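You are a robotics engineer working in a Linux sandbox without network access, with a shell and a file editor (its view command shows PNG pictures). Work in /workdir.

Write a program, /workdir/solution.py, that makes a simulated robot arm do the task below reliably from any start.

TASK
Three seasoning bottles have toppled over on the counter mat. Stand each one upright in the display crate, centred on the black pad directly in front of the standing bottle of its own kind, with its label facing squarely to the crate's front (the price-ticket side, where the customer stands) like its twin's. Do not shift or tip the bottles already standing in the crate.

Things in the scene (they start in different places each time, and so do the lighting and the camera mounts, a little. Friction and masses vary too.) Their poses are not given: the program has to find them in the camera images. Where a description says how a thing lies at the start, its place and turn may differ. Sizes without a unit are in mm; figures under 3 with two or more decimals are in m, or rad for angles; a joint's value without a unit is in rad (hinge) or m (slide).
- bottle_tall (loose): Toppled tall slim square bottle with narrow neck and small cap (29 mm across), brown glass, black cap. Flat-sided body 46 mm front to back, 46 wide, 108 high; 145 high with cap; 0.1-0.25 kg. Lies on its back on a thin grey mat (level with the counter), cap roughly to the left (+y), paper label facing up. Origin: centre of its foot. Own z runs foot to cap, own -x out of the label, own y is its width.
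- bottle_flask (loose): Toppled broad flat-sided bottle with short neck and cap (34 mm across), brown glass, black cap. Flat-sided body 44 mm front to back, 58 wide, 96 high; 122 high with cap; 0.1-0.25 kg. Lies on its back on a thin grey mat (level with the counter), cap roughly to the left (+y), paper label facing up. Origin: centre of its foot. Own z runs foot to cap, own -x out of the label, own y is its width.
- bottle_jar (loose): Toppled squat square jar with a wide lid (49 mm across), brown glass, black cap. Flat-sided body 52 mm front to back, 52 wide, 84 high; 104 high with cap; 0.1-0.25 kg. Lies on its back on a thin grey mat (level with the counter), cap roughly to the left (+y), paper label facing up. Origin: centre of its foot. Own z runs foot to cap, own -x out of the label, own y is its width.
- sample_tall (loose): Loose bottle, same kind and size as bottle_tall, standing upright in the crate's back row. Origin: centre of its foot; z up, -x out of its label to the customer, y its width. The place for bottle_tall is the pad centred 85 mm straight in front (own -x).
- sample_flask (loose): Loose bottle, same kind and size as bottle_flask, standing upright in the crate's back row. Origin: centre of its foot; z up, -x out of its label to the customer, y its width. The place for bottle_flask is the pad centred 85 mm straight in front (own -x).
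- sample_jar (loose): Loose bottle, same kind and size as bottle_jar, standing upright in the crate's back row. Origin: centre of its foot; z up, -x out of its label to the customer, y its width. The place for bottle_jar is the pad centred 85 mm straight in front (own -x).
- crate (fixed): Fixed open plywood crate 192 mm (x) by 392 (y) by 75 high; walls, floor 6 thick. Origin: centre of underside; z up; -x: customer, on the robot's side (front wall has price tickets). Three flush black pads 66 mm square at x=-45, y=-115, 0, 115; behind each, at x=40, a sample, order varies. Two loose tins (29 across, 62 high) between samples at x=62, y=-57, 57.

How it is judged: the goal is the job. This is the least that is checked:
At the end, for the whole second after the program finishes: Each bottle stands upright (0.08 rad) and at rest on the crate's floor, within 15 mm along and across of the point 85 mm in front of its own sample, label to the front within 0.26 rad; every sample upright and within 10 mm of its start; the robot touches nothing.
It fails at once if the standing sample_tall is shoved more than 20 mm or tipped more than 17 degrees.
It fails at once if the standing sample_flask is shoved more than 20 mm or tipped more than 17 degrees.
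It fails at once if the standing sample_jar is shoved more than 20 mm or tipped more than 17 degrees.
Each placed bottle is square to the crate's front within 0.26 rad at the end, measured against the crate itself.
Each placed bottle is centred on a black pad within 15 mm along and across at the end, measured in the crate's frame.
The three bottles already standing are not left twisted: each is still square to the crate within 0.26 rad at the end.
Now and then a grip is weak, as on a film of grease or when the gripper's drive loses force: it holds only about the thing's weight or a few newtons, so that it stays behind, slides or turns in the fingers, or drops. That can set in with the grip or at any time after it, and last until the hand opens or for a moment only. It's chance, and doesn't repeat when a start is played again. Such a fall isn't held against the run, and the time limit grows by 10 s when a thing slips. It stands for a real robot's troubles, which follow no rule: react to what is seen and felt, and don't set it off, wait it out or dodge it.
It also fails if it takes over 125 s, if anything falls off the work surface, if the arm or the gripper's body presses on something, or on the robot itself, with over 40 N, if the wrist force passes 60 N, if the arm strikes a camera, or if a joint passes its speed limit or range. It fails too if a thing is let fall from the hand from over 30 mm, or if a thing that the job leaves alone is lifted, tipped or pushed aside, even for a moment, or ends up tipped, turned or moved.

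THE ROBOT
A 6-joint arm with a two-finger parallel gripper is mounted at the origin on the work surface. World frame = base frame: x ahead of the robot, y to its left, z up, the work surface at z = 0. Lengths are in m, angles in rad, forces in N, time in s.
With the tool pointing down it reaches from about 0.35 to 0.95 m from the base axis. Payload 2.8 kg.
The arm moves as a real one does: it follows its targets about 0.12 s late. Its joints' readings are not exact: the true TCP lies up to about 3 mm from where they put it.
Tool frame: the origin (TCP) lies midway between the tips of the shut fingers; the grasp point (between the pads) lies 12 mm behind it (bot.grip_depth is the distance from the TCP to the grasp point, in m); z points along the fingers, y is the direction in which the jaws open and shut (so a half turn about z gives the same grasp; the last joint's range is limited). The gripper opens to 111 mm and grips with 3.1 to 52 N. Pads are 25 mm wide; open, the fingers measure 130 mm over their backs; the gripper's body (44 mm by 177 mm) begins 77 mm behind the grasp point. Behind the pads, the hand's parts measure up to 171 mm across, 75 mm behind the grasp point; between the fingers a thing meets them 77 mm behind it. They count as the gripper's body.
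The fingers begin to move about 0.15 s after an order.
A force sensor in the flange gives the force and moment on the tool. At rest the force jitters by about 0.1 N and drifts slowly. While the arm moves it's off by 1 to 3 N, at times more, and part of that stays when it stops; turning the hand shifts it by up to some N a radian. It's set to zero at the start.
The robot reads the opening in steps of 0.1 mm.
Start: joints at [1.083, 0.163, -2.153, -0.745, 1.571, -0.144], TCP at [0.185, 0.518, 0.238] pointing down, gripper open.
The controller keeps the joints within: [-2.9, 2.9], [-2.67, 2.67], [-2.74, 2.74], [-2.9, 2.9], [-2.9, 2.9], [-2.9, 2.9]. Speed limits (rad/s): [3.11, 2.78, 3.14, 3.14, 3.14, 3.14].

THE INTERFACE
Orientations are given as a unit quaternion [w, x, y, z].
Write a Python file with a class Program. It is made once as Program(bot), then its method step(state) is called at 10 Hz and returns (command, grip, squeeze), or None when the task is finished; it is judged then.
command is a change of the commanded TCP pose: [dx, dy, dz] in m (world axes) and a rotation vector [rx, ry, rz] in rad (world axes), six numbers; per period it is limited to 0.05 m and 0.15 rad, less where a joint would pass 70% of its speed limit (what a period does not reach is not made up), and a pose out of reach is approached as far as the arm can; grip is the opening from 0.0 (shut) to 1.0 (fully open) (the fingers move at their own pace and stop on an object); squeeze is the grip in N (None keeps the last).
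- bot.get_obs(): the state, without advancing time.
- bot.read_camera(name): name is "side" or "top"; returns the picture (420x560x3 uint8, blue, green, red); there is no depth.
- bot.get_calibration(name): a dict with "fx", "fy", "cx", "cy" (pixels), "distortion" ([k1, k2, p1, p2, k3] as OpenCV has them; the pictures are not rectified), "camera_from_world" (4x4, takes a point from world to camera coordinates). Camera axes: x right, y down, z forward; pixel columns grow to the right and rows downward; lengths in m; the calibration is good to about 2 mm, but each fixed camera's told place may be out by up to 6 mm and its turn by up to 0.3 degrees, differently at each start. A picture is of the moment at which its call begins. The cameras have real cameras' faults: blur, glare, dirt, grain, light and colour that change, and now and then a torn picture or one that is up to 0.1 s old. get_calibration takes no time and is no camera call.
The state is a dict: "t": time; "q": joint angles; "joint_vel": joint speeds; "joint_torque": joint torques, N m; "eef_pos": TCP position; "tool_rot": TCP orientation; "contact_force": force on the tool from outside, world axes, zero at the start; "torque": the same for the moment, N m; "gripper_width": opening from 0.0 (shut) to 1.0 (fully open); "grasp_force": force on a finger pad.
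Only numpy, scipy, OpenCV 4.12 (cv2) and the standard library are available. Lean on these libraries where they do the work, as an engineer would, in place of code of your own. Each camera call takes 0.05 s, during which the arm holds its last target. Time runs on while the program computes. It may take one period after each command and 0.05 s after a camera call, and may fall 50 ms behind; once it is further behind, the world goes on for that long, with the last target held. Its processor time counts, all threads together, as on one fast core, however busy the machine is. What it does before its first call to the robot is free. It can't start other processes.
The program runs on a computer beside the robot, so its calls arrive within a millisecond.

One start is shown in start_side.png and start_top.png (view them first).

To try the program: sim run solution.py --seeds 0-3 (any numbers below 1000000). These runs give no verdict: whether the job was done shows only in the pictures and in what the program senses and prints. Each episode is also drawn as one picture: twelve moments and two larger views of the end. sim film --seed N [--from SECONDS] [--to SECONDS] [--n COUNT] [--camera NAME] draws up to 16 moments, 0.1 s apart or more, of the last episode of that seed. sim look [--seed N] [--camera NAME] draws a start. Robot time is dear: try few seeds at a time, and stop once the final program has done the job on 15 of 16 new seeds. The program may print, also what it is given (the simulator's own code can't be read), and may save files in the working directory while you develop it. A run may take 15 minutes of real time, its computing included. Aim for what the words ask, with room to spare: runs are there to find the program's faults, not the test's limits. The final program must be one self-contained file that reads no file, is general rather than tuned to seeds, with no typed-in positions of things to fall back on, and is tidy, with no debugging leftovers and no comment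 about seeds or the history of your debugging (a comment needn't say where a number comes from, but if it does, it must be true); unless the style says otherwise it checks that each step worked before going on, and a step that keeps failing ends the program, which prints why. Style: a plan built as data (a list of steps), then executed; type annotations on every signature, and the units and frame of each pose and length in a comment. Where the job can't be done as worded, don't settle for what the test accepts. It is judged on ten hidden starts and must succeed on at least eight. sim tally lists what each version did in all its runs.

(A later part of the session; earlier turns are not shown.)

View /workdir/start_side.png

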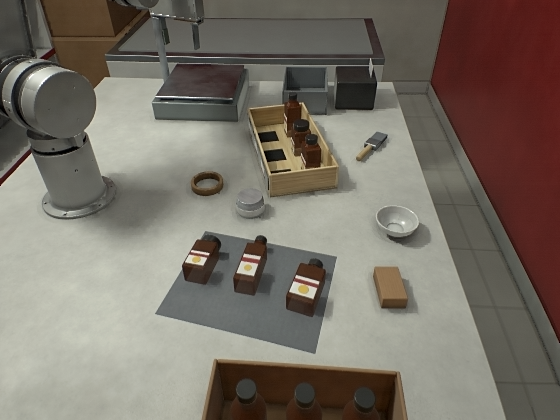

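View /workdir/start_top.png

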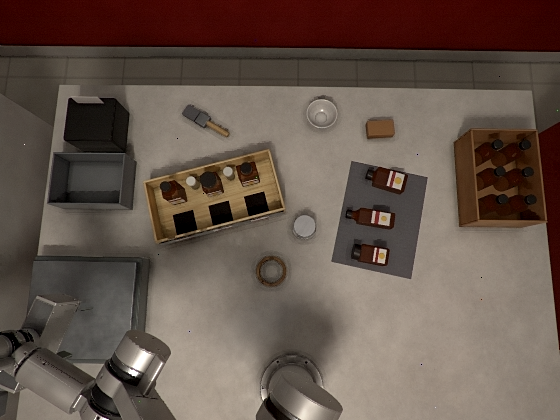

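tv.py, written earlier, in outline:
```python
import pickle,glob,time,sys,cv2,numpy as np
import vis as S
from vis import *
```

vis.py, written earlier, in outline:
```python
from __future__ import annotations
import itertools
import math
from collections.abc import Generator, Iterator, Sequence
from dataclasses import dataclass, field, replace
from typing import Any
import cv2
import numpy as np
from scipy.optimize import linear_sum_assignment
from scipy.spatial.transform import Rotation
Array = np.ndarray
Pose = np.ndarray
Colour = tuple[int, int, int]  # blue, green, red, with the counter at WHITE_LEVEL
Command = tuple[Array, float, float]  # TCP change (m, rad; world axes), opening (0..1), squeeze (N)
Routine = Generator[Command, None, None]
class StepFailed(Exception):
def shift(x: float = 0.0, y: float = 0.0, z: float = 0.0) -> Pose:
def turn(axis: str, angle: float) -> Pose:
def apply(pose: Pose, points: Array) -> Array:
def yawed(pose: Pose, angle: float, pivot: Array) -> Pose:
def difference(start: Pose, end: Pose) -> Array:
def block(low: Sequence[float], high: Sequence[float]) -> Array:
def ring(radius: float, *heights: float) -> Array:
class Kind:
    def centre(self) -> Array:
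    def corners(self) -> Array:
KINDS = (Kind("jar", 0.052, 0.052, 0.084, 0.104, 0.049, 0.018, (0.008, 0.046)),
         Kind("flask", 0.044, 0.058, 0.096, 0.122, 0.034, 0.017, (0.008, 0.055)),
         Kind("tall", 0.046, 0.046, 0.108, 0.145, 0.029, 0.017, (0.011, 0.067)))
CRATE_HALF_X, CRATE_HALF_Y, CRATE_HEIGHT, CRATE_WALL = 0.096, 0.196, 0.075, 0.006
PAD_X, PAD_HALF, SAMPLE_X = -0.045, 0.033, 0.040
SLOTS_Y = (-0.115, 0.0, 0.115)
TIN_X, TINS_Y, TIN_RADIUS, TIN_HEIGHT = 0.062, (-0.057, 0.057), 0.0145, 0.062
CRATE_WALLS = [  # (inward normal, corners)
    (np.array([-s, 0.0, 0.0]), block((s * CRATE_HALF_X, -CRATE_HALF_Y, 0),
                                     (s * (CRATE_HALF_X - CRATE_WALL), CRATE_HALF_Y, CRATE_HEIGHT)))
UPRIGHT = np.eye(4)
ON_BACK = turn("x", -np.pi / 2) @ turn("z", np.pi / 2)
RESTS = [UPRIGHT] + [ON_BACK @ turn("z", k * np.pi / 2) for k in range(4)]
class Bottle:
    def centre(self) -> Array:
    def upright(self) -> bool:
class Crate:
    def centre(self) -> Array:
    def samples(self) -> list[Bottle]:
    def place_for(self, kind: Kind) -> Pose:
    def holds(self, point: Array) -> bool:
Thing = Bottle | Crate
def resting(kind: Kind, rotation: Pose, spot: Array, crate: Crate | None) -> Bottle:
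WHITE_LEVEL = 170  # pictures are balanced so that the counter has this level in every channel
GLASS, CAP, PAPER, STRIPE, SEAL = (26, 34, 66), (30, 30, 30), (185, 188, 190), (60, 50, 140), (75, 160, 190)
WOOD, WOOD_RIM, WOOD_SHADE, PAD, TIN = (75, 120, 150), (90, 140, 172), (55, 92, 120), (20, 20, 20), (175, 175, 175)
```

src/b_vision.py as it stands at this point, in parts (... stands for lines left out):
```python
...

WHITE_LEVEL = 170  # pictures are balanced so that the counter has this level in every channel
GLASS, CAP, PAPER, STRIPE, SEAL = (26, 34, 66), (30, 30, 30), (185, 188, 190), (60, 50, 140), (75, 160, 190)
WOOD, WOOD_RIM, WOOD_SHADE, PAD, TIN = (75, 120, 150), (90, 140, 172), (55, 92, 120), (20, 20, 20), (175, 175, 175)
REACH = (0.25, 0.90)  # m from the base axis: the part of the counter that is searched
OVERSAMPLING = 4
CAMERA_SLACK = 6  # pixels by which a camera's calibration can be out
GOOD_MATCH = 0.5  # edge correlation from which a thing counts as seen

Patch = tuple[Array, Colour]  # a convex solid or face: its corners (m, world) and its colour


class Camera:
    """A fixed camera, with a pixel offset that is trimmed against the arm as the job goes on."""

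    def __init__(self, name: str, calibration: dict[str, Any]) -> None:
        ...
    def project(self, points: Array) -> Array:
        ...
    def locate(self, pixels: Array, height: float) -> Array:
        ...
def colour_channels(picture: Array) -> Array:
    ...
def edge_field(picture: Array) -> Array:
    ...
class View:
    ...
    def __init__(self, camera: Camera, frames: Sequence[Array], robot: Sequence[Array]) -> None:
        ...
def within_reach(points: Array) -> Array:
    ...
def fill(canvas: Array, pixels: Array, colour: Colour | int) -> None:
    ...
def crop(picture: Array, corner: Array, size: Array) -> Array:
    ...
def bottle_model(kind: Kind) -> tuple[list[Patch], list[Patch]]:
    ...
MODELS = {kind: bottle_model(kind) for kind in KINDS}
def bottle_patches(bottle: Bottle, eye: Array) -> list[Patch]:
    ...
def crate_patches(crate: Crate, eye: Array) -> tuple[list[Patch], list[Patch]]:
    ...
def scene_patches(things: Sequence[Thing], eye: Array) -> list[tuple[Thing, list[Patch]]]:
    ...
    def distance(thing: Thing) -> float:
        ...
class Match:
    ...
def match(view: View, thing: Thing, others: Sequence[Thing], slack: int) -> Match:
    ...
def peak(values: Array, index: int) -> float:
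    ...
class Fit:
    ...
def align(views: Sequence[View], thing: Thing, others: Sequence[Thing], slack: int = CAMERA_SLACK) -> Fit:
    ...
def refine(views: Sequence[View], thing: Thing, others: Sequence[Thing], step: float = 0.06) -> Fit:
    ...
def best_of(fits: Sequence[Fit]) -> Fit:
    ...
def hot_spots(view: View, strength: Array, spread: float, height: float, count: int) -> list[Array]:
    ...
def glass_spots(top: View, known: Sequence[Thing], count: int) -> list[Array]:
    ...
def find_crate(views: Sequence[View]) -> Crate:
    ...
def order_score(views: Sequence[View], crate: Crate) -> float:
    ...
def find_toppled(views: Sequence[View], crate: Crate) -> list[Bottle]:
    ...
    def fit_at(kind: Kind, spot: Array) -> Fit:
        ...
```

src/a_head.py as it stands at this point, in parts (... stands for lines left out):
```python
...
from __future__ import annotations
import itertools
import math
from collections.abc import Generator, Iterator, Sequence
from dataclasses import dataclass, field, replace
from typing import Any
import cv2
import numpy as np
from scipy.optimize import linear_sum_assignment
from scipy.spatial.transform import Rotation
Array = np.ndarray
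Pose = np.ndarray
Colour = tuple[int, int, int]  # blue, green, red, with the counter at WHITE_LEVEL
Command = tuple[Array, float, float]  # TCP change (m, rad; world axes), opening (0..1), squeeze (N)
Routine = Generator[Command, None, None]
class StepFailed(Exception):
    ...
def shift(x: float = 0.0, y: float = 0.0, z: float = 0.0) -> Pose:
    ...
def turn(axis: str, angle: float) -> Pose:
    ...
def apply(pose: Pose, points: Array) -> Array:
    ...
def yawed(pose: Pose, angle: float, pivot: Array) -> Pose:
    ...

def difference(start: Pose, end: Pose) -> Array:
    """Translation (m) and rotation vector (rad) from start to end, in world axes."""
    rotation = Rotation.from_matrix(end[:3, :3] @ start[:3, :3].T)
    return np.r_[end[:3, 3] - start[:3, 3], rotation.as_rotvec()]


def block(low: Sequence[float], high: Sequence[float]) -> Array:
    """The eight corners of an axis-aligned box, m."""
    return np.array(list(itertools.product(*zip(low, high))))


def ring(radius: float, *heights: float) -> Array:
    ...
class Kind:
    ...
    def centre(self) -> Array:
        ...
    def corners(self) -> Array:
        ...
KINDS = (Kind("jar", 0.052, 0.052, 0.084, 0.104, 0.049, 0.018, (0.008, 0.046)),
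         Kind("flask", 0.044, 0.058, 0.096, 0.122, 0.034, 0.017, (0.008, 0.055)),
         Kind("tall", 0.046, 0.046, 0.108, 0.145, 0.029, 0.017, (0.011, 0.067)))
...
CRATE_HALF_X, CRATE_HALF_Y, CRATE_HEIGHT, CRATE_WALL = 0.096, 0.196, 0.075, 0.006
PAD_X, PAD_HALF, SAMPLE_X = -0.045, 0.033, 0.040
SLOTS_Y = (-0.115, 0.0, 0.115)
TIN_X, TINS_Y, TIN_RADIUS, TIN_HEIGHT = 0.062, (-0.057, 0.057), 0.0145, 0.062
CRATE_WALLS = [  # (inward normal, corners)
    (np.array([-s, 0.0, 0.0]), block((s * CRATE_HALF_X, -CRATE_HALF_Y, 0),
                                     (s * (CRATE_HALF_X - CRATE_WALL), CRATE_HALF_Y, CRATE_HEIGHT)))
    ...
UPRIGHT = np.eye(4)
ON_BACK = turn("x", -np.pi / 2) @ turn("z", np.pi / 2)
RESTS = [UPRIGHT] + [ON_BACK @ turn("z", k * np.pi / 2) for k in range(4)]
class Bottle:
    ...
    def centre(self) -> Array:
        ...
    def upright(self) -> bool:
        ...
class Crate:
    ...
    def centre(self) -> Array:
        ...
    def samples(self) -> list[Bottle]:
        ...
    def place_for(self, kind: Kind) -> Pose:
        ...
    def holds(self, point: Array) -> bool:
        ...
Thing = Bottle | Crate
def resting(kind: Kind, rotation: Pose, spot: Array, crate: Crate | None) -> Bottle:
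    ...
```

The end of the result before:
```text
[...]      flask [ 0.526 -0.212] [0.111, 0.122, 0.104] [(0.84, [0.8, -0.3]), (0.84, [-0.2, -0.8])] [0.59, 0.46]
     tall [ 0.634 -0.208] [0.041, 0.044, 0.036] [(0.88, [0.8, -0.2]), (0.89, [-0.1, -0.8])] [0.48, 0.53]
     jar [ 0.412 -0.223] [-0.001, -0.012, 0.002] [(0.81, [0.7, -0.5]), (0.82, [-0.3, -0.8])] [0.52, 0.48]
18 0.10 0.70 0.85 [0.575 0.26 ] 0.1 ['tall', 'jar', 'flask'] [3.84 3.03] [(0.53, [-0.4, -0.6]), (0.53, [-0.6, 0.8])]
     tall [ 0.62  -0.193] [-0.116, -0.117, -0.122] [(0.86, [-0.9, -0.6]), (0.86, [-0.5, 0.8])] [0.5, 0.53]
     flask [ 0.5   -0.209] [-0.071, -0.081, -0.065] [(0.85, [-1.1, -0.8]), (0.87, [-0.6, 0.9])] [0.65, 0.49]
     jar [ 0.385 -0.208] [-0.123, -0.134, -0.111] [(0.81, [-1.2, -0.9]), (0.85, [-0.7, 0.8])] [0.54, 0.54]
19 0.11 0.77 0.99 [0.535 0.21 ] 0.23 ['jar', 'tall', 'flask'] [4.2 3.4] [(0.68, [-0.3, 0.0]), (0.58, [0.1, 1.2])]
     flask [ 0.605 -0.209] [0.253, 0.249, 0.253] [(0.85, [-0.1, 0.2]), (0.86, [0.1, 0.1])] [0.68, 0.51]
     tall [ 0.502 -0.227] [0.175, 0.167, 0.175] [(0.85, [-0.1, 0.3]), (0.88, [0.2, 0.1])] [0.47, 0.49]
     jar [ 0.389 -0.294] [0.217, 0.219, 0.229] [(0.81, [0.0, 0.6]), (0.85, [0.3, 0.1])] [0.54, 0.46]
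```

```bash
cd /workdir; cat >> src/b_vision.py <<'E'
def find_again(views: Sequence[View], lost: Bottle, others: Sequence[Thing]) -> Bottle:
    """Find a bottle that may have come to rest anywhere, in any way; lost is where it was last."""
    crate = next(thing for thing in others if isinstance(thing, Crate))

    def merit(fit: Fit) -> float:  # where the pictures leave it open, the lesser turn is likelier
        return fit.score - 0.01 * float(np.linalg.norm(difference(lost.pose, fit.thing.pose)[3:]))

    fits = [refine(views, resting(lost.kind, levelled(lost.pose), lost.centre, crate), others)]
    for spot in [*glass_spots(views[0], others, 4), lost.centre]:
        rough = [align(views[:1], resting(lost.kind, turn("z", yaw) @ rest, spot, crate), others, 14)
                 for rest in RESTS[:2] + RESTS[3:4] for yaw in np.linspace(0, 2 * np.pi, 24, endpoint=False)]
        for fit in sorted(rough, key=lambda fit: -fit.score)[:3]:
            rolls = [align(views, resting(lost.kind, fit.thing.pose @ turn("z", k * np.pi / 2), fit.thing.centre, crate),
                           others) for k in range(4)]
            best = max(rolls, key=merit)
            fits.append(refine(views, best.thing, others) if best.score > 0.6 * GOOD_MATCH else best)
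        if best_of(fits).score >= SURE_MATCH:
            break
    best = max(fits, key=merit)
    if best.score < GOOD_MATCH:
        raise StepFailed(f"the {lost.kind.name} bottle is not to be seen at rest (best match {best.score:.2f})")
    return best.thing


def find_in_hand(views: Sequence[View], held: Bottle, fingers: Pose, others: Sequence[Thing]) -> Fit:
    """See how far a held bottle has turned about the jaws' axis or slid footwards.

    fingers: the pose of the point between the pads, y along the jaws' axis.
    """
    def fit_for(tilt: float, slide: float) -> Fit:
        pose = fingers @ turn("y", tilt) @ np.linalg.inv(fingers) @ held.pose @ shift(z=-slide)
        moved = replace(held, pose=pose)
        return Fit(moved, align(views, moved, others, 2).score - 0.03 * bool(tilt or slide))

    def best_along(tilts: Sequence[float], slides: Sequence[float]) -> tuple[float, float]:
        return max(itertools.product(tilts, slides), key=lambda pair: fit_for(*pair).score)

    slides = np.arange(0, 0.061, 0.01)
    tilt, slide = best_along([-0.15, 0.0, 0.15], best_along([0.0], slides)[1:])
    if tilt or slide or fit_for(tilt, slide).score < GOOD_MATCH:
        tilt, slide = best_along(np.arange(-8, 9) * 0.2, slides[::2])
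        tilt, slide = best_along(tilt + np.arange(-2, 3) * 0.05, slide + np.arange(-2, 3) * 0.005)
    return fit_for(tilt, slide)


E
python3 - <<'E'
s=open('src/b_vision.py').read()
s=s.replace("GOOD_MATCH = 0.5  # edge correlation from which a thing counts as seen\n","GOOD_MATCH = 0.5  # edge correlation from which a thing counts as seen\nSURE_MATCH = 0.68  # and from which no other explanation is looked for\n")
open('src/b_vision.py','w').write(s)
s=open('src/a_head.py').read()
s=s.replace('''def block(low''','''def between(start: Pose, end: Pose, spacing: float) -> list[Pose]:
    """Poses on the straight way after start up to end, about spacing (m, or tenths of a rad per cm) apart."""
    change = difference(start, end)
    count = 1 + int(max(np.linalg.norm(change[:3]), 0.1 * np.linalg.norm(change[3:])) / spacing)
    shares = np.arange(1, count + 1)[:, None] / count
    poses = np.tile(np.eye(4), (count, 1, 1))
    poses[:, :3, :3] = Rotation.from_rotvec(shares * change[3:]).as_matrix() @ start[:3, :3]
    poses[:, :3, 3] = start[:3, 3] + shares * change[:3]
    return list(poses)


def levelled(pose: Pose, axis: int | None = None) -> Pose:
    """The pose's rotation, tipped so that an own axis is plumb: the nearest one, or axis (0..2) pointing up."""
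    nearest = int(np.abs(pose[2, :3]).argmax())
    direction = pose[:3, nearest] * np.sign(pose[2, nearest]) if axis is None else pose[:3, axis]
    result = np.eye(4)
    result[:3, :3] = Rotation.align_vectors([0, 0, 1], direction)[0].as_matrix() @ pose[:3, :3]
    return result


def block(low''')
open('src/a_head.py','w').write(s)
E
cat > src/c_arm.py <<'E'
# ----------------------------------------------------------------------------------------- arm

# Link lengths, m, fitted to the arm's own joint and TCP readings.
SHOULDER_HEIGHT, UPPER_ARM, FOREARM, WRIST_LINK, WRIST_OFFSET, TOOL_LENGTH = 0.2974, 0.4162, 0.3506, 0.2191, 0.0791, 0.2318
FLANGE = turn("x", np.pi / 2) @ turn("z", np.pi / 2)  # the tool's rotation with all joints at zero
JOINT_RANGE = np.array([2.9, 2.67, 2.74, 2.9, 2.9, 2.9]) - 0.1  # rad, with a margin
JOINT_SPEED = 0.5 * np.array([3.11, 2.78, 3.14, 3.14, 3.14, 3.14])  # rad/s, half the limits

# The hand, m, in the tool frame: origin at the TCP, z along the fingers, y along the jaws' travel.
FULL_OPENING, FINGER_THICKNESS, FINGER_HALF_WIDTH = 0.111, 0.0095, 0.0125
PALM_Z, HAND_BACK_Z, HAND_HALF_X, HAND_HALF_Y = -0.087, -0.18, 0.022, 0.0885


def link_poses(joints: Array) -> list[Pose]:
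    """Poses of shoulder, elbow, joint 4, wrist and TCP for the joint angles (rad)."""
    shoulder = turn("z", joints[0]) @ shift(z=SHOULDER_HEIGHT) @ turn("y", joints[1])
    elbow = shoulder @ shift(z=UPPER_ARM) @ turn("y", -joints[2])
    fourth = elbow @ shift(z=FOREARM) @ turn("y", joints[3])
    wrist = fourth @ shift(y=WRIST_OFFSET, z=WRIST_LINK) @ turn("z", joints[4]) @ turn("y", -joints[5]) @ FLANGE
    return [shoulder, elbow, fourth, wrist, wrist @ shift(z=TOOL_LENGTH)]


def joints_for(tcp: Pose) -> Array | None:
    """The joint angles (rad) for a TCP pose, elbow up; None if it is out of reach or range."""
    x, y, z = tcp[:3, 3] - TOOL_LENGTH * tcp[:3, 2]
    if math.hypot(x, y) < 2 * WRIST_OFFSET:
        return None
    radius = math.sqrt(x * x + y * y - WRIST_OFFSET ** 2)
    swing = math.atan2(y, x) - math.atan2(WRIST_OFFSET, radius)
    tool = turn("z", -swing) @ tcp
    pitch, roll = math.atan2(-tool[2, 2], tool[0, 2]), math.acos(np.clip(-tool[1, 2], -1, 1))
    out, up = radius - WRIST_LINK * math.sin(pitch), z - WRIST_LINK * math.cos(pitch) - SHOULDER_HEIGHT
    cosine = (out * out + up * up - UPPER_ARM ** 2 - FOREARM ** 2) / (2 * UPPER_ARM * FOREARM)
    if abs(cosine) > 0.97 or math.sin(roll) < 0.3:  # near a singularity
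        return None
    bend = math.acos(cosine)
    lean = math.atan2(out, up) - math.atan2(FOREARM * math.sin(bend), UPPER_ARM + FOREARM * cosine)
    rest = turn("z", -roll) @ turn("y", -pitch) @ tool @ FLANGE.T
    joints = np.array([swing, lean, -bend, pitch - lean - bend, roll, math.atan2(rest[2, 0], rest[0, 0])])
    return joints if np.all(np.abs(joints) < JOINT_RANGE) else None


def robot_parts(joints: Array, opening: float) -> list[Array]:
    """Corners (m, world) of convex parts that enclose the robot, for an opening (m)."""
    shoulder, elbow, fourth, wrist, tcp = link_poses(joints)
    across = turn("x", -np.pi / 2)
    parts = [(shoulder, block((-0.06, 0.03, 0), (0.06, 0.17, UPPER_ARM))),
             (elbow @ across, ring(0.08, -0.03, 0.17)),
             (elbow, block((-0.05, -0.03, 0), (0.05, 0.06, FOREARM))),
             (fourth @ across, ring(0.052, -0.08, 0.12)),
             (fourth @ shift(y=WRIST_OFFSET), ring(0.04, 0, WRIST_LINK)),
             (wrist, ring(0.04, -0.075, 0.06)),
             (tcp, block((-HAND_HALF_X, -HAND_HALF_Y, HAND_BACK_Z), (HAND_HALF_X, HAND_HALF_Y, PALM_Z)))]
    parts += [(tcp, block((-FINGER_HALF_WIDTH, side * opening / 2, PALM_Z),
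                          (FINGER_HALF_WIDTH, side * (opening / 2 + FINGER_THICKNESS), 0))) for side in (-1, 1)]
    return [apply(pose, corners) for pose, corners in parts]


@dataclass(frozen=True)
class Grip:
    """How a bottle is held."""
    tcp: Pose  # in the bottle's own frame
    width: float  # m between the pads when holding
    opening: float  # m between the pads when coming and going


# The motion steps that plans are made of.

@dataclass(frozen=True)
class Swing:
    """Move freely, high above everything, to these joint angles (rad)."""
    joints: Array


@dataclass(frozen=True)
class Line:
    """Move the TCP straight through these poses at this speed (m/s)."""
    poses: Sequence[Pose]
    speed: float


@dataclass(frozen=True)
class Open:
    """Open the jaws to this width (m), waiting for them only if asked to."""
    width: float
    wait: bool = True


@dataclass(frozen=True)
class Close:
    """Shut the jaws on a thing of this width (m)."""
    width: float


@dataclass(frozen=True)
class Touch:
    """Creep down by at most this depth (m), until the held thing is felt to land."""
    depth: float


Motion = Swing | Line | Open | Close | Touch

PERIOD = 0.1  # s
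SQUEEZE = 22.0  # N: ample for the weight, yet the bottle slides before the wrist is overloaded
FREE_SPEED, CARRY_SPEED, NEAR_SPEED, CREEP_SPEED = 0.35, 0.3, 0.15, 0.016  # m/s
TURN_SPEED = 1.2  # rad/s
BUMP_FORCE, TOUCH_FORCE = 12.0, 4.0  # N, as sudden changes: the sensor's zero wanders
WIDTH_TOLERANCE = 0.0025  # m


class Arm:
    """Carries out motion steps, one command per period, watching force and grip all the while."""

    def __init__(self, state: dict[str, Any]) -> None:
        self.state = state
        self.joints = np.array(state["q"])  # rad, as commanded
        self.opening = FULL_OPENING  # m, as commanded
        self.holding: float | None = None  # m, the width of the held thing
        self.landed = False  # whether the last Touch met something
        self.forces: list[Array] = []  # N, world axes, one per period

    @property
    def tcp(self) -> Pose:
        """The commanded TCP pose."""
        return link_poses(self.joints)[-1]

    @property
    def width(self) -> float:
        """The measured opening, m."""
        return self.state["gripper_width"] * FULL_OPENING

    def sense(self, state: dict[str, Any]) -> None:
        self.state = state
        self.forces = [*self.forces[-7:], np.array(state["contact_force"])]

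    def execute(self, plan: Sequence[Motion]) -> Routine:
        for step in plan:
            match step:
                case Swing(joints):
                    yield from self.follow(np.linspace(self.joints, joints, 20), FREE_SPEED)
                case Line(poses, speed):
                    yield from self.follow(self.joint_path(poses), speed)
                case Open(width, wait):
                    yield from self.open(width, wait)
                case Close(width):
                    yield from self.close(width)
                case Touch(depth):
                    yield from self.touch(depth)

    def joint_path(self, poses: Sequence[Pose]) -> Array:
        """Joint angles (rad) along the straight way from the present TCP pose through the poses."""
        path = [joints_for(pose) for start, end in itertools.pairwise([self.tcp, *poses])
                for pose in between(start, end, 0.01)]
        if any(joints is None for joints in path):
            raise StepFailed("the way leaves the arm's reach")
        return np.array([self.joints, *path])

    def command(self, joints: Array) -> Routine:
        """One period, heading for the joint angles (rad)."""
        change = difference(self.tcp, link_poses(joints)[-1])
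        self.joints = joints
        yield change, self.opening / FULL_OPENING, SQUEEZE

    def wait(self, periods: int) -> Routine:
        for _ in range(periods):
            yield from self.command(self.joints)

    def settle(self) -> Routine:
        """Wait until the arm has come to rest, and make up for any way that it has lost."""
        for _ in range(8):
            yield from self.wait(1)
            if np.abs(self.state["joint_vel"]).max() < 0.03:
                break
        goal, reached = self.joints, np.array(self.state["q"])
        if np.abs(goal - reached).max() > 0.02:
            self.joints = reached
            yield from self.follow(np.array([reached, goal]), NEAR_SPEED)

    def follow(self, path: Array, speed: float) -> Routine:
        """Run along joint angles (rad) within the speed limits (speed: the TCP's, m/s), with soft ramps."""
        changes = np.array([difference(a, b) for a, b in itertools.pairwise(link_poses(q)[-1] for q in path)])
        durations = np.max([np.linalg.norm(changes[:, :3], axis=1) / speed,
                            np.linalg.norm(changes[:, 3:], axis=1) / TURN_SPEED,
                            np.abs(np.diff(path, axis=0) / JOINT_SPEED).max(axis=1)], axis=0)
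        times = np.r_[0, np.cumsum(durations)]
        if times[-1] < 0.005:
            return
        count = math.ceil(times[-1] / PERIOD)
        ramp = np.array([1, 2, 2, 1]) / 6
        ticks = np.arange(2 - len(ramp), count + len(ramp)) * times[-1] / count
        for joints in np.transpose([np.convolve(np.interp(ticks, times, q), ramp, "valid") for q in path.T]):
            yield from self.command(joints)
            if np.linalg.norm(self.force_step()) > BUMP_FORCE:
                yield from self.command(np.array(self.state["q"]))
                raise StepFailed("the hand has bumped into something")
            self.check_grip()

    def force_step(self) -> Array:
        """The force (N, world axes) that has come up within the last few periods."""
        return self.forces[-1] - np.median(self.forces[:-2] or self.forces, axis=0)

    def check_grip(self) -> None:
        if self.holding is not None and abs(self.width - self.holding) > WIDTH_TOLERANCE:
            raise StepFailed("the bottle has slipped out of its grip")

    def open(self, width: float, wait: bool) -> Routine:
        self.opening, self.holding = width, None
        for _ in range(15 if wait else 0):
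            yield from self.wait(1)
            if self.width > width - 0.004:
                return
        if wait:
            raise StepFailed("the jaws do not open")

    def close(self, width: float) -> Routine:
        yield from self.settle()
        self.opening = 0.0
        yield from self.wait(3)
        for _ in range(15):
            before = self.width
            yield from self.wait(1)
            if abs(self.width - before) < 0.0003:
                break
        if abs(self.width - width) > WIDTH_TOLERANCE:
            raise StepFailed(f"the jaws have shut to {self.width * 1000:.0f} mm, not {width * 1000:.0f} mm")
        self.holding = self.width

    def touch(self, depth: float) -> Routine:
        self.landed = False
        yield from self.wait(2)
        level = np.mean([force[2] for force in self.forces[-2:]])
        for _ in range(round(depth / (CREEP_SPEED * PERIOD))):
            yield from self.command(self.joint_path([shift(z=-CREEP_SPEED * PERIOD) @ self.tcp])[-1])
            if self.forces[-1][2] - level > TOUCH_FORCE:
                self.landed = True
                lag = self.state["eef_pos"][2] - self.tcp[2, 3]
                yield from self.command(self.joint_path([shift(z=np.clip(lag, 0, 0.004)) @ self.tcp])[-1])
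                return


E
cat > src/d_plan.py <<'E'
# ------------------------------------------------------------------------------------ planning

HOVER_HEIGHT = 0.21  # m: from this TCP height the hand clears the bottles in the crate
CARRY_HEIGHT = CRATE_HEIGHT + 0.022  # m, of a carried bottle's lowest point
LOW_HEIGHT = 0.014  # m, of the lowest point of a bottle that is only turned or nudged
LANDING_BAND = 0.009  # m above its expected landing from which a bottle creeps down
LANE_X = -CRATE_HALF_X - 0.05  # m, crate frame: bottles travel along this line before the crate
WANTED_CLEARANCE, LEAST_CLEARANCE = 0.010, 0.003  # m
# The counter holds things that are not modelled; these parts of the robot stay above them, m.
HAND_HEADROOM, ARM_HEADROOM, WRIST_HEADROOM = 0.055, 0.05, 0.11


def lattice(low: Sequence[float], high: Sequence[float], spacing: float) -> Array:
    """Points on the surface of an axis-aligned box, at most spacing apart, m."""
    axes = [np.linspace(a, b, 1 + math.ceil((b - a) / spacing)) for a, b in zip(low, high)]
    points = np.stack(np.meshgrid(*axes), axis=-1).reshape(-1, 3)
    return points[(np.isclose(points, low) | np.isclose(points, high)).any(axis=1)]


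HAND_POINTS = lattice((-HAND_HALF_X, -HAND_HALF_Y, PALM_Z - 0.04), (HAND_HALF_X, HAND_HALF_Y, PALM_Z), 0.02)
FINGER_POINTS = lattice((-FINGER_HALF_WIDTH, 0, PALM_Z), (FINGER_HALF_WIDTH, FINGER_THICKNESS, 0), 0.0125)
BOTTLE_POINTS = {kind: lattice(kind.corners[0], kind.corners[-1], 0.02) for kind in KINDS}


class Obstacles:
    """Known things as boxes, for measuring clearances."""

    def __init__(self, things: Sequence[Thing]) -> None:
        boxes: list[tuple[Pose, Array]] = []
        for thing in things:
            if isinstance(thing, Crate):
                boxes += [(thing.pose, corners) for _, corners in CRATE_WALLS]
                boxes += [(thing.pose @ shift(TIN_X, y, CRATE_WALL), ring(TIN_RADIUS, 0, TIN_HEIGHT)) for y in TINS_Y]
            for bottle in thing.samples if isinstance(thing, Crate) else [thing]:
                boxes += [(bottle.pose, points) for points, _ in MODELS[bottle.kind][0]]
        self.to_box = np.array([np.linalg.inv(pose @ shift(*(points.max(axis=0) + points.min(axis=0)) / 2))
                                for pose, points in boxes])
        self.halves = np.array([np.ptp(points, axis=0) / 2 for _, points in boxes])

    def distance(self, points: Array) -> float:
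        """The least distance (m) from the points (m, world) to any box; zero inside one."""
        local = self.to_box[:, :3, :3] @ points.T + self.to_box[:, :3, 3:]
        outside = np.maximum(np.abs(local) - self.halves[..., None], 0)
        return float(np.sqrt((outside ** 2).sum(axis=1).min()))


def robot_clearance(tcp: Pose, opening: float, obstacles: Obstacles) -> float:
    """The room (m) that the robot has at a TCP pose with the jaws at an opening (m); negative if none."""
    joints = joints_for(tcp)
    if joints is None:
        return -1.0
    _, _, fourth, wrist, _ = link_poses(joints)
    links = apply(fourth, np.array([(0, y, 0) for y in (-0.03, 0.03, WRIST_OFFSET)]
                                   + [(0, WRIST_OFFSET, z) for z in np.linspace(0.05, WRIST_LINK, 4)]))
    link_radius = 0.048
    hand = apply(tcp, HAND_POINTS)
    fingers = apply(tcp, np.vstack([(FINGER_POINTS + (0, opening / 2, 0)) * (1, side, 1) for side in (-1, 1)]))
    return min(obstacles.distance(np.vstack([hand, fingers])), obstacles.distance(links) - link_radius,
               hand[:, 2].min() - HAND_HEADROOM, links[:, 2].min() - link_radius - ARM_HEADROOM,
               wrist[2, 3] - link_radius - WRIST_HEADROOM)


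def hover_over(tcp: Pose) -> Pose:
    return shift(z=max(HOVER_HEIGHT - tcp[2, 3], 0.0)) @ tcp


def lifted(bottle: Bottle, height: float) -> Pose:
    """The bottle's pose moved plumb until its lowest point is at that height, m."""
    return shift(z=height - apply(bottle.pose, bottle.kind.corners)[:, 2].min()) @ bottle.pose


@dataclass(frozen=True)
class Transfer:
    """One pick and place. The routes are poses of the bottle."""
    start: Bottle
    goal: Bottle
    grip: Grip
    outward: Sequence[Pose]  # from the lift-off to where the hold is checked
    inward: Sequence[Pose]  # from there to just above the goal

    def pick(self) -> list[Motion]:
        tcp = self.start.pose @ self.grip.tcp
        return [Open(self.grip.opening, wait=False),
                Swing(joints_for(hover_over(tcp))),
                Line([tcp], NEAR_SPEED),
                Close(self.grip.width),
                Line([self.outward[0] @ self.grip.tcp], NEAR_SPEED),
                Line([pose @ self.grip.tcp for pose in self.outward], CARRY_SPEED)]

    def put(self) -> list[Motion]:
        landing = shift(z=LANDING_BAND) @ self.goal.pose
        return [*(Line([pose @ self.grip.tcp], NEAR_SPEED) for pose in [*self.inward, landing]),
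                Touch(2.5 * LANDING_BAND),
                Open(self.grip.opening)]

    def clearance(self, obstacles: Obstacles, floor: float) -> float:
        """The least room (m) anywhere on the way; the check stops once it is down to floor (m)."""
        room = math.inf
        for bottle in (self.start, self.goal):
            tcp = bottle.pose @ self.grip.tcp
            for pose in [tcp, *between(tcp, hover_over(tcp), 0.04)]:
                room = min(room, robot_clearance(pose, self.grip.opening, obstacles))
                if room <= floor:
                    return room
        route = [pose for start, end in itertools.pairwise([*self.outward, *self.inward])
                 for pose in between(start, end, 0.025)]
        for pose in route:
            room = min(room, robot_clearance(pose @ self.grip.tcp, self.grip.width, obstacles),
                       obstacles.distance(apply(pose, BOTTLE_POINTS[self.start.kind])))
            if room <= floor:
                return room
        last_joint = [joints_for(pose @ self.grip.tcp)[5] for pose in route]
        return room if np.all(np.abs(np.diff(last_joint)) < 1.0) else -1.0


def grips_for(bottle: Bottle, grip_depth: float) -> Iterator[Grip]:
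    """Grips across the flat sides, the most wanted first; grip_depth: from the TCP to the pads' middle, m."""
    kind, up, axis = bottle.kind, np.array([0.0, 0.0, 1.0]), bottle.pose[:3, 2]
    if bottle.upright:  # from above, deep but with the palm clear of the cap
        point = apply(bottle.pose, np.array([0, 0, max(kind.height - 0.062, 0.62 * kind.body)]))
        ways = [(-up, side) for side in (1, 0)]
    else:  # slanting from the cap's side, a little beyond the middle, the fingertips off the floor
        side = int(np.abs(bottle.pose[2, :2]).argmin())
        point = bottle.centre + 0.01 * axis + up * (0.028 - (kind.width, kind.depth)[side] / 2)
        ways = [(-math.sin(slant) * axis - math.cos(slant) * up, side) for slant in (0.7, 0.6, 0.5, 0.8, 0.4, 0.3)]
    for spare, (fingers, side) in itertools.product((0.032, 0.02), ways):
        width, poses = (kind.depth, kind.width)[side], []
        for jaws in (bottle.pose[:3, side], -bottle.pose[:3, side]):
            tcp = np.eye(4)
            tcp[:3] = np.c_[np.cross(jaws, fingers), jaws, fingers, point + grip_depth * fingers]
            joints = joints_for(tcp)
            poses += [] if joints is None else [(abs(joints[5]), tcp)]
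        for _, tcp in sorted(poses, key=lambda pair: pair[0]):
            yield Grip(np.linalg.inv(bottle.pose) @ tcp, width, width + spare)


def routed(start: Bottle, goal: Bottle, grip: Grip, crate: Crate, low: bool) -> Transfer:
    """A transfer that stays low, or one that passes above the crate's rim and enters over its front."""
    if low:
        pivot = grip.tcp[:3, 3]  # the bottle turns about the TCP, at one height
        sweep = between(start.pose, goal.pose, 0.02)
        drop = max(apply(pose, pivot)[2] - apply(pose, start.kind.corners)[:, 2].min() for pose in [start.pose, *sweep])
        height = drop + LOW_HEIGHT + CRATE_WALL * crate.holds(start.centre)
        return Transfer(start, goal, grip, [shift(z=height - apply(b.pose, pivot)[2]) @ b.pose for b in (start, goal)], [])
    first, last = lifted(start, CARRY_HEIGHT), lifted(goal, CARRY_HEIGHT)
    first = shift(z=0 if start.upright else 0.04) @ first  # room for the foot to swing down
    if not crate.holds(goal.centre) or crate.holds(start.centre):
        return Transfer(start, goal, grip, [first, last], [])
    to_crate = np.linalg.inv(crate.pose)
    start_y, goal_y = apply(to_crate, start.centre)[1], apply(to_crate, goal.centre)[1]
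    lane = [crate.pose @ shift(LANE_X, y, CARRY_HEIGHT) for y in (np.clip(start_y, -CRATE_HALF_Y, CRATE_HALF_Y), goal_y)]
    return Transfer(start, goal, grip, [first, *lane], [last])


def roomiest(options: Iterator[Transfer], obstacles: Obstacles) -> Transfer | None:
    """The first option with room to spare, or else the one with the most room, if that will do."""
    best, most = None, LEAST_CLEARANCE
    for option in options:
        room = option.clearance(obstacles, most)
        if room >= WANTED_CLEARANCE:
            return option
        if room > most:
            best, most = option, room
    return best


def to_counter(bottle: Bottle, spots: Sequence[Array], crate: Crate, grip_depth: float) -> Iterator[Transfer]:
    """Ways to stand the bottle on the counter: where it is, or else on one of the spots (m, world)."""
    grips = list(grips_for(bottle, grip_depth))
    here = [] if bottle.upright or crate.holds(bottle.centre) else [None]
    for spot in [*here, *spots]:
        for yaw, grip in itertools.product((0, 0.5, -0.5, 1, -1, 1.6, -1.6, 2.3, -2.3), grips):
            rotation = turn("z", yaw) @ levelled(bottle.pose, 2)
            under_hand = apply(bottle.pose, grip.tcp[:3, 3] * (0, 0, 1))
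            goal = resting(bottle.kind, rotation, under_hand if spot is None else spot, crate)
            yield routed(bottle, goal, grip, crate, low=spot is None)


def to_pad(bottle: Bottle, crate: Crate, grip_depth: float) -> Iterator[Transfer]:
    """Ways to bring a standing bottle to its pad, gripped by its sides so that the fingers fit in."""
    goal = Bottle(bottle.kind, crate.place_for(bottle.kind))
    near = crate.holds(bottle.centre) and np.linalg.norm(bottle.centre - goal.centre) < 0.05
    for grip in grips_for(bottle, grip_depth):
        if abs(grip.tcp[1, 1]) > 0.9:
            yield routed(bottle, goal, grip, crate, low=bool(near))


E
cat > src/e_job.py <<'E'
# ----------------------------------------------------------------------------------------- job

PLACE_TOLERANCE, SQUARE_TOLERANCE = 0.008, 0.15  # m and rad: a bottle seen further off is set again
MOST_TRIES = 5


@dataclass(frozen=True)
class Step:
    """A step of the job: the Job method that does it, and the kind of bottle it is about."""
    action: str
    kind: Kind | None = None


PLAN = [Step("survey"),
        *(Step(action, kind) for kind in KINDS for action in ("stand_up", "shelve")),
        Step("inspect")]


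class Job:
    """What is known of the scene, and the steps of the job. A step that has not worked raises StepFailed."""

    def __init__(self, bot: Any, arm: Arm) -> None:
        self.bot, self.arm = bot, arm
        self.cameras = [Camera(name, bot.get_calibration(name)) for name in ("top", "side")]
        self.first_views: list[View] = []
        self.crate: Crate | None = None
        self.bottles: dict[Kind, Bottle] = {}
        self.free_spots: list[Array] = []  # m, world: where the bottles lay, so clear of other things
        self.unsure: set[Kind] = set()  # bottles that must be looked for before anything else is done
        self.trims = 0

    def run(self) -> Routine:
        for step in PLAN:
            title = step.action + (f" {step.kind.name}" if step.kind else "")
            for _ in range(MOST_TRIES):
                try:
                    yield from self.search()
                    yield from getattr(self, step.action)(*([step.kind] if step.kind else []))
                    break
                except StepFailed as failure:
                    print(f"{self.arm.state['t']:.1f} s, {title}: {failure}")
            else:
                print(f"Giving up: '{title}' has failed {MOST_TRIES} times.")
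                return
        print("All three bottles stand on their pads.")

    # The steps.

    def survey(self) -> Routine:
        yield from self.arm.wait(1)
        self.first_views = self.photograph()
        self.crate = find_crate(self.first_views)
        self.bottles = {bottle.kind: bottle for bottle in find_toppled(self.first_views, self.crate)}
        self.free_spots = [bottle.centre for bottle in self.bottles.values()]

    def stand_up(self, kind: Kind) -> Routine:
        if not self.bottles[kind].upright:
            yield from self.set_on_counter(kind)

    def shelve(self, kind: Kind) -> Routine:
        yield from self.stand_up(kind)
        if self.misplacement(kind) is None:
            return
        if self.way_to_pad(kind) is None:
            yield from self.set_on_counter(kind)
        transfer = self.way_to_pad(kind)
        if transfer is None:
            raise StepFailed("there is no clear way to the pad")
        yield from self.carry_out(transfer)
        if (fault := self.misplacement(kind)) is not None:
            raise StepFailed(fault)

    def inspect(self) -> Routine:
        """Check all the bottles once more, as a later one may have disturbed an earlier one."""
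        views = yield from self.look_at(list(self.bottles.values()))
        for kind in KINDS:
            self.confirm(views, kind)
        yield from self.search()
        for kind in KINDS:
            yield from self.shelve(kind)

    # Moving bottles.

    def others(self, kind: Kind) -> list[Thing]:
        """All that is known to be in place, but for the bottle of that kind."""
        return [self.crate, *(b for k, b in self.bottles.items() if k != kind and k not in self.unsure)]

    def way_to_pad(self, kind: Kind) -> Transfer | None:
        return roomiest(to_pad(self.bottles[kind], self.crate, self.bot.grip_depth), Obstacles(self.others(kind)))

    def set_on_counter(self, kind: Kind) -> Routine:
        bottle = self.bottles[kind]
        spots = sorted(self.free_spots, key=lambda spot: np.linalg.norm(spot - bottle.centre))
        transfer = roomiest(to_counter(bottle, spots, self.crate, self.bot.grip_depth), Obstacles(self.others(kind)))
        if transfer is None:
            raise StepFailed("the bottle cannot be gripped and stood up without hitting something")
        yield from self.carry_out(transfer)
        if not self.bottles[kind].upright:
            raise StepFailed("the bottle has not stayed upright")

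    def carry_out(self, planned: Transfer) -> Routine:
        """Pick and place a bottle, then see where it is."""
        kind, transfer = planned.start.kind, planned
        try:
            yield from self.arm.execute(transfer.pick())
            transfer = yield from self.check_hold(transfer)
            yield from self.arm.execute(transfer.put())
        except StepFailed:
            self.unsure = set(KINDS)
            yield from self.let_go(transfer)
            raise
        self.bottles[kind] = transfer.goal
        yield from self.arm.execute([Line([hover_over(self.arm.tcp)], CARRY_SPEED)])
        views = yield from self.look_at([transfer.goal])
        if transfer is planned and self.arm.landed:
            self.trim_cameras(views, transfer.goal)
        self.confirm(views, kind)
        if self.unsure:
            self.unsure = set(KINDS)
            yield from self.search()

    def check_hold(self, transfer: Transfer) -> Generator[Command, None, Transfer]:
        """Look at the held bottle; if it has moved in the fingers, plan the rest of the way afresh."""
        yield from self.arm.wait(2)
        kind, tcp = transfer.start.kind, self.arm.tcp
        expected = Bottle(kind, tcp @ np.linalg.inv(transfer.grip.tcp))
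        fit = find_in_hand(self.photograph(1), expected, tcp @ shift(z=-self.bot.grip_depth), self.others(kind))
        yield from self.arm.wait(1)
        self.arm.check_grip()
        change = np.abs(difference(expected.pose, fit.thing.pose))
        if fit.score < 0.8 * GOOD_MATCH or (change[:3].max() < 0.007 and change[3:].max() < 0.07):
            return transfer
        print(f"{self.arm.state['t']:.1f} s: the {kind.name} bottle has moved in the fingers")
        grip = replace(transfer.grip, tcp=np.linalg.inv(fit.thing.pose) @ tcp)
        lying = resting(kind, levelled(fit.thing.pose), fit.thing.centre, self.crate)
        options = [replace(transfer, grip=grip, start=transfer.goal, outward=[fit.thing.pose],
                           inward=[transfer.outward[-1], *transfer.inward]),
                   Transfer(lying, lying, grip, [fit.thing.pose], [lifted(lying, LOW_HEIGHT)])]
        revised = roomiest(iter(options[:1 if transfer.inward else 2]), Obstacles(self.others(kind)))
        if revised is None:
            raise StepFailed("the bottle cannot be set down as it is held")
        return revised

    def let_go(self, transfer: Transfer) -> Routine:
        """After a failure: set down what is still held at the nearer end of its way, and rise clear."""
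        arm, kind = self.arm, transfer.start.kind
        was_holding, arm.holding = arm.holding is not None, None
        yield from arm.wait(3)
        if was_holding:
            self.bottles[kind] = Bottle(kind, arm.tcp @ np.linalg.inv(transfer.grip.tcp))
        if was_holding and arm.width > 0.015:
            end = min((b.pose @ transfer.grip.tcp for b in (transfer.start, transfer.goal)),
                      key=lambda pose: np.linalg.norm(difference(arm.tcp, pose)[:2]))
            across = difference(arm.tcp, end) * (1, 1, 0, 0, 0, 0)
            if np.linalg.norm(across) > 0.03:
                raised = shift(z=max(CARRY_HEIGHT + kind.height - arm.tcp[2, 3], 0)) @ arm.tcp
                yield from arm.execute([Line([raised, shift(*across[:3]) @ raised], NEAR_SPEED),
                                        Line([shift(*end[:2, 3], kind.height + LANDING_BAND)
                                              @ shift(*-raised[:3, 3]) @ raised], NEAR_SPEED)])
            yield from arm.execute([Touch(arm.tcp[2, 3] - end[2, 3] + LANDING_BAND)])
            self.bottles[kind] = Bottle(kind, arm.tcp @ np.linalg.inv(transfer.grip.tcp))
        yield from arm.execute([Open(max(transfer.grip.opening, min(arm.width + 0.01, FULL_OPENING))),
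                                Line([hover_over(arm.tcp)], NEAR_SPEED)])

    # Looking.

    def photograph(self, frames: int = 3) -> list[View]:
        """The top and the side view, of an arm at rest."""
        pictures = [[self.bot.read_camera(camera.name) for camera in self.cameras] for _ in range(frames)]
        robot = robot_parts(self.arm.joints, self.arm.width)
        return [View(camera, series, robot) for camera, series in zip(self.cameras, zip(*pictures))]

    def look_at(self, bottles: Sequence[Bottle], margin: float = 0.01) -> Generator[Command, None, list[View]]:
        """Swing the arm aside until the cameras see the bottles and a margin (m) round them; take the views."""
        points = np.vstack([b.centre + block((-margin,) * 3, (margin,) * 3) * [1, 1, 0]
                            + (apply(b.pose, b.kind.corners) - b.centre) for b in bottles]
                           + [b.centre[None] for b in bottles])

        def hidden(joints: Array) -> int:
            parts = robot_parts(joints, self.arm.opening)
            count = 0
            for camera in self.cameras:
                hulls = [cv2.convexHull(camera.project(part).astype(np.float32)) for part in parts]
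                count += sum(any(cv2.pointPolygonTest(hull, pixel, False) > 0 for hull in hulls)
                             for pixel in camera.project(points).tolist())
            return count

        joints = self.arm.joints
        swings = [joints + (angle, 0, 0, 0, 0, 0) for angle in sorted(np.arange(-6, 16) * 0.1, key=abs)]
        yield from self.arm.execute([Swing(min((q for q in swings if -0.7 < q[0] < 1.1 or q is swings[0]), key=hidden))])
        yield from self.arm.wait(1)
        return self.photograph()

    def confirm(self, views: Sequence[View], kind: Kind) -> None:
        """Measure a bottle where it is thought to be, and mark it as unsure if it is not there."""
        fit = refine(views, self.bottles[kind], self.others(kind))
        if fit.score >= GOOD_MATCH:
            self.bottles[kind] = fit.thing
            self.unsure.discard(kind)
        else:
            self.unsure.add(kind)

    def search(self) -> Routine:
        """Find the bottles whose places are in doubt."""
        if not self.unsure:
            return
        yield from self.arm.execute([Line([hover_over(self.arm.tcp)], NEAR_SPEED)])
        views = yield from self.look_at([self.bottles[kind] for kind in self.unsure], margin=0.08)
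        for kind in KINDS:
            self.confirm(views, kind)
        for kind in [kind for kind in KINDS if kind in self.unsure]:
            self.bottles[kind] = find_again(views, self.bottles[kind], self.others(kind))
            self.unsure.discard(kind)

    def trim_cameras(self, views: Sequence[View], bottle: Bottle) -> None:
        """Use a bottle that the arm has just set down to bring the cameras into line with the arm."""
        matches = [match(view, bottle, self.others(bottle.kind), CAMERA_SLACK) for view in views]
        if any(m.score < GOOD_MATCH or np.abs(m.error).max() > CAMERA_SLACK - 1 for m in matches):
            return
        gain = max(0.8 / (1 + self.trims), 0.4)
        self.trims += 1
        for camera, m in zip(self.cameras, matches):
            camera.offset = camera.offset + gain * m.error
        self.crate = align(self.first_views, self.crate, []).thing
        for kind, other in self.bottles.items():
            if kind != bottle.kind and (fit := align(views, other, self.others(kind))).score >= GOOD_MATCH:
                self.bottles[kind] = fit.thing

    def misplacement(self, kind: Kind) -> str | None:
        """What is wrong with where the bottle was last seen, or None if it stands on its pad."""
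        off = difference(np.eye(4), np.linalg.inv(self.crate.place_for(kind)) @ self.bottles[kind].pose)
        if np.abs(off[:2]).max() <= PLACE_TOLERANCE and np.linalg.norm(off[3:]) <= SQUARE_TOLERANCE:
            return None
        return (f"the {kind.name} bottle is {off[0] * 1000:.0f} mm along, {off[1] * 1000:.0f} mm across "
                f"and {np.linalg.norm(off[3:]):.2f} rad off its pad")


class Program:
    def __init__(self, bot: Any) -> None:
        cv2.setNumThreads(1)
        self.arm = Arm(bot.get_obs())
        self.job = Job(bot, self.arm)
        self.commands = self.job.run()

    def step(self, state: dict[str, Any]) -> Command | None:
        self.arm.sense(state)
        return next(self.commands, None)
E
cat > dbg_tail.py <<'E'


# ---- development logging
import pickle as _pk, time as _tm, os as _os
_P=Program; _LOG={'states':[],'ph':[],'ev':[]}
def _ev(*a):
    s=f"{_J.arm.state['t']:.1f} "+' '.join(str(x) for x in a); _LOG['ev'].append(s)
def _yaw(p): return round(math.atan2(p[1,1],p[0,1]),3)
_ph=Job.photograph
def ph(self,frames=3):
    v=_ph(self,frames);_LOG['ph'].append(dict(t=self.arm.state['t'],q=self.arm.joints,w=self.arm.width,pic=[x.picture.astype(np.float16) for x in v],off=[c.offset for c in self.cameras],
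       bottles={k.name:b.pose for k,b in self.bottles.items()},crate=self.crate and (self.crate.pose,[k.name for k in self.crate.order])));return v
Job.photograph=ph
_cf=Job.confirm
def cf(self,views,kind):
    b=self.bottles[kind];ms=[match(v,b,self.others(kind),6) for v in views];_cf(self,views,kind);n=self.bottles[kind]
    off=difference(np.eye(4),np.linalg.inv(self.crate.place_for(kind))@n.pose)
    _ev('confirm',kind.name,[(round(m.score,2),m.error.round(1).tolist(),round(m.share,2)) for m in ms],'moved',(difference(b.pose,n.pose)*[1e3,1e3,1e3,1,1,1]).round(2)[[0,1,5]],'PAD' if abs(off[0])+abs(off[1])<.05 else '',(off*[1e3,1e3,1e3,1,1,1]).round(2)[[0,1,5]] if abs(off[0])+abs(off[1])<.05 else '','UNSURE' if kind in self.unsure else '')
Job.confirm=cf
_tr=Job.trim_cameras
def tr(self,v,b):
    c=self.crate.centre;_tr(self,v,b);_ev('trim',[x.offset.round(1).tolist() for x in self.cameras],'crate moved',((self.crate.centre-c)*1e3).round(1)[:2])
Job.trim_cameras=tr
_fh=find_in_hand
def find_in_hand(v,h,f,o):
    t=_tm.process_time();r=_fh(v,h,f,o);_ev('inhand',round(r.score,2),difference(h.pose,r.thing.pose).round(3),[(round(m.score,2),m.error.round(1).tolist(),round(m.share,2)) for m in [match(x,h,o,3) for x in v]],round(_tm.process_time()-t,2));return r
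_fa=find_again
def find_again(v,l,o):
    t=_tm.process_time();r=_fa(v,l,o);_ev('found',r.kind.name,r.centre.round(3),r.pose[:3,:3].round(2).tolist(),round(align(v,r,o).score,2),round(_tm.process_time()-t,2));return r
_to=Arm.touch
def to(self,d):
    z=self.tcp[2,3];yield from _to(self,d);_ev('touch',self.landed,round((z-self.tcp[2,3])*1e3,1),[round(f[2],1) for f in np.array(self.forces).tolist()])
Arm.touch=to
_co=Job.carry_out
def co(self,p):
    _ev('transfer',p.start.kind.name,p.start.centre.round(3),p.goal.centre.round(3),'slant',round(math.acos(min(1,-(p.start.pose@p.grip.tcp)[2,2])),2));yield from _co(self,p)
Job.carry_out=co
class Program(_P):
    def __init__(self,bot):
        global _J
        super().__init__(bot);_J=self.job;_LOG['cal']={n:bot.get_calibration(n) for n in('top','side')}
    def step(self,s):
        _LOG['states'].append(dict(s,cmd=self.arm.tcp[:3,3],hold=self.arm.holding,open=self.arm.opening))
        try: c=super().step(s)
        except Exception:
            import traceback;print(traceback.format_exc());c=None
        if c is None:
            n=f"logs/{int(abs(_LOG['cal']['top']['camera_from_world'][0,3])*1e7)%100000}"
            _pk.dump(_LOG,open(n+'.pkl','wb'));open(n+'.txt','w').write('\n'.join(_LOG['ev'])+'\n');print('log',n, 't',round(s['t'],1))
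            print(' | '.join(e.split()[2]+e[e.index('PAD')+3:] for e in _LOG['ev'][-3:] if 'PAD' in e))
        return c
E
cat > build.sh <<'E'
cat src/[a-e]_*.py > solution.py; cat solution.py dbg_tail.py > dev.py; cp solution.py vis.py
E
mkdir -p logs; sh build.sh
cat > tp.py <<'E'
from tv import *
import vis
l,im,c=pickle.load(open('kin.pkl','rb'))
print(max(np.abs(link_poses(s['q'])[-1][:3,3]-s['eef_pos']).max() for s in l),max(np.abs(joints_for(link_poses(s['q'])[-1])-s['q']).max() for s in l), np.abs(link_poses(l[0]['q'])[-1][:3,:3]-Rotation.from_quat(l[0]['tool_rot'],scalar_first=True).as_matrix()).max())
o=[]
for s,i in im[1:]:
    r=[]
    for n in('top','side'):
        v=View(Camera(n,c[n]),[i[n]],robot_parts(s['q'],s['gripper_width']*.111));p=np.clip(v.picture,0,255).astype(np.uint8)
        cv2.drawContours(p,cv2.findContours(1-v.clear,cv2.RETR_LIST,1)[0],-1,(0,255,0));r.append(p)
    o.append(np.hstack(r))
cv2.imwrite('o.png',np.vstack(o))
for f,c,B in pickle.load(open('fits.pkl','rb')):
    B={b.kind:b for b in B};r=[]
    for k in KINDS:
        t=time.process_time();ob=Obstacles([c]+[b for kk,b in B.items() if kk!=k])
        T=roomiest(to_counter(B[k],[B[k].centre],c,.0115),ob);T2=roomiest(to_pad(T.goal,c,.0115),ob)
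        r.append((round(math.acos(-(T.start.pose@T.grip.tcp)[2,2]),2),round(np.linalg.norm(difference(T.start.pose,T.goal.pose)[3:]),2),round(T.clearance(ob,0)*1e3),T2 and round(T2.clearance(ob,0)*1e3),round(time.process_time()-t,2)))
        B[k]=T2.goal
    print(np.array(r).tolist())
E
export OMP_NUM_THREADS=1 OPENBLAS_NUM_THREADS=1; python3 tp.py
```

View /workdir/o.png

```text
0.0001232076709812291 8.881784197001252e-16 3.3306690738754696e-16
[[0.7, 1.57, 17.0, 22.0, 0.03], [0.6, 1.57, 23.0, 20.0, 0.04], [0.7, 1.57, 17.0, 22.0, 0.03]]
[[0.7, 1.57, 17.0, 22.0, 0.03], [0.7, 1.57, 17.0, 22.0, 0.03], [0.7, 1.57, 17.0, 22.0, 0.03]]
[[0.7, 1.57, 17.0, 22.0, 0.03], [0.7, 1.57, 17.0, 21.0, 0.03], [0.7, 1.57, 17.0, 22.0, 0.03]]
Traceback (most recent call last):
  File "/workdir/tp.py", line 17, in <module>
    T=roomiest(to_counter(B[k],[B[k].centre],c,.0115),ob);T2=roomiest(to_pad(T.goal,c,.0115),ob)
                                                                             ^^^^^^
AttributeError: 'NoneType' object has no attribute 'goal'
```

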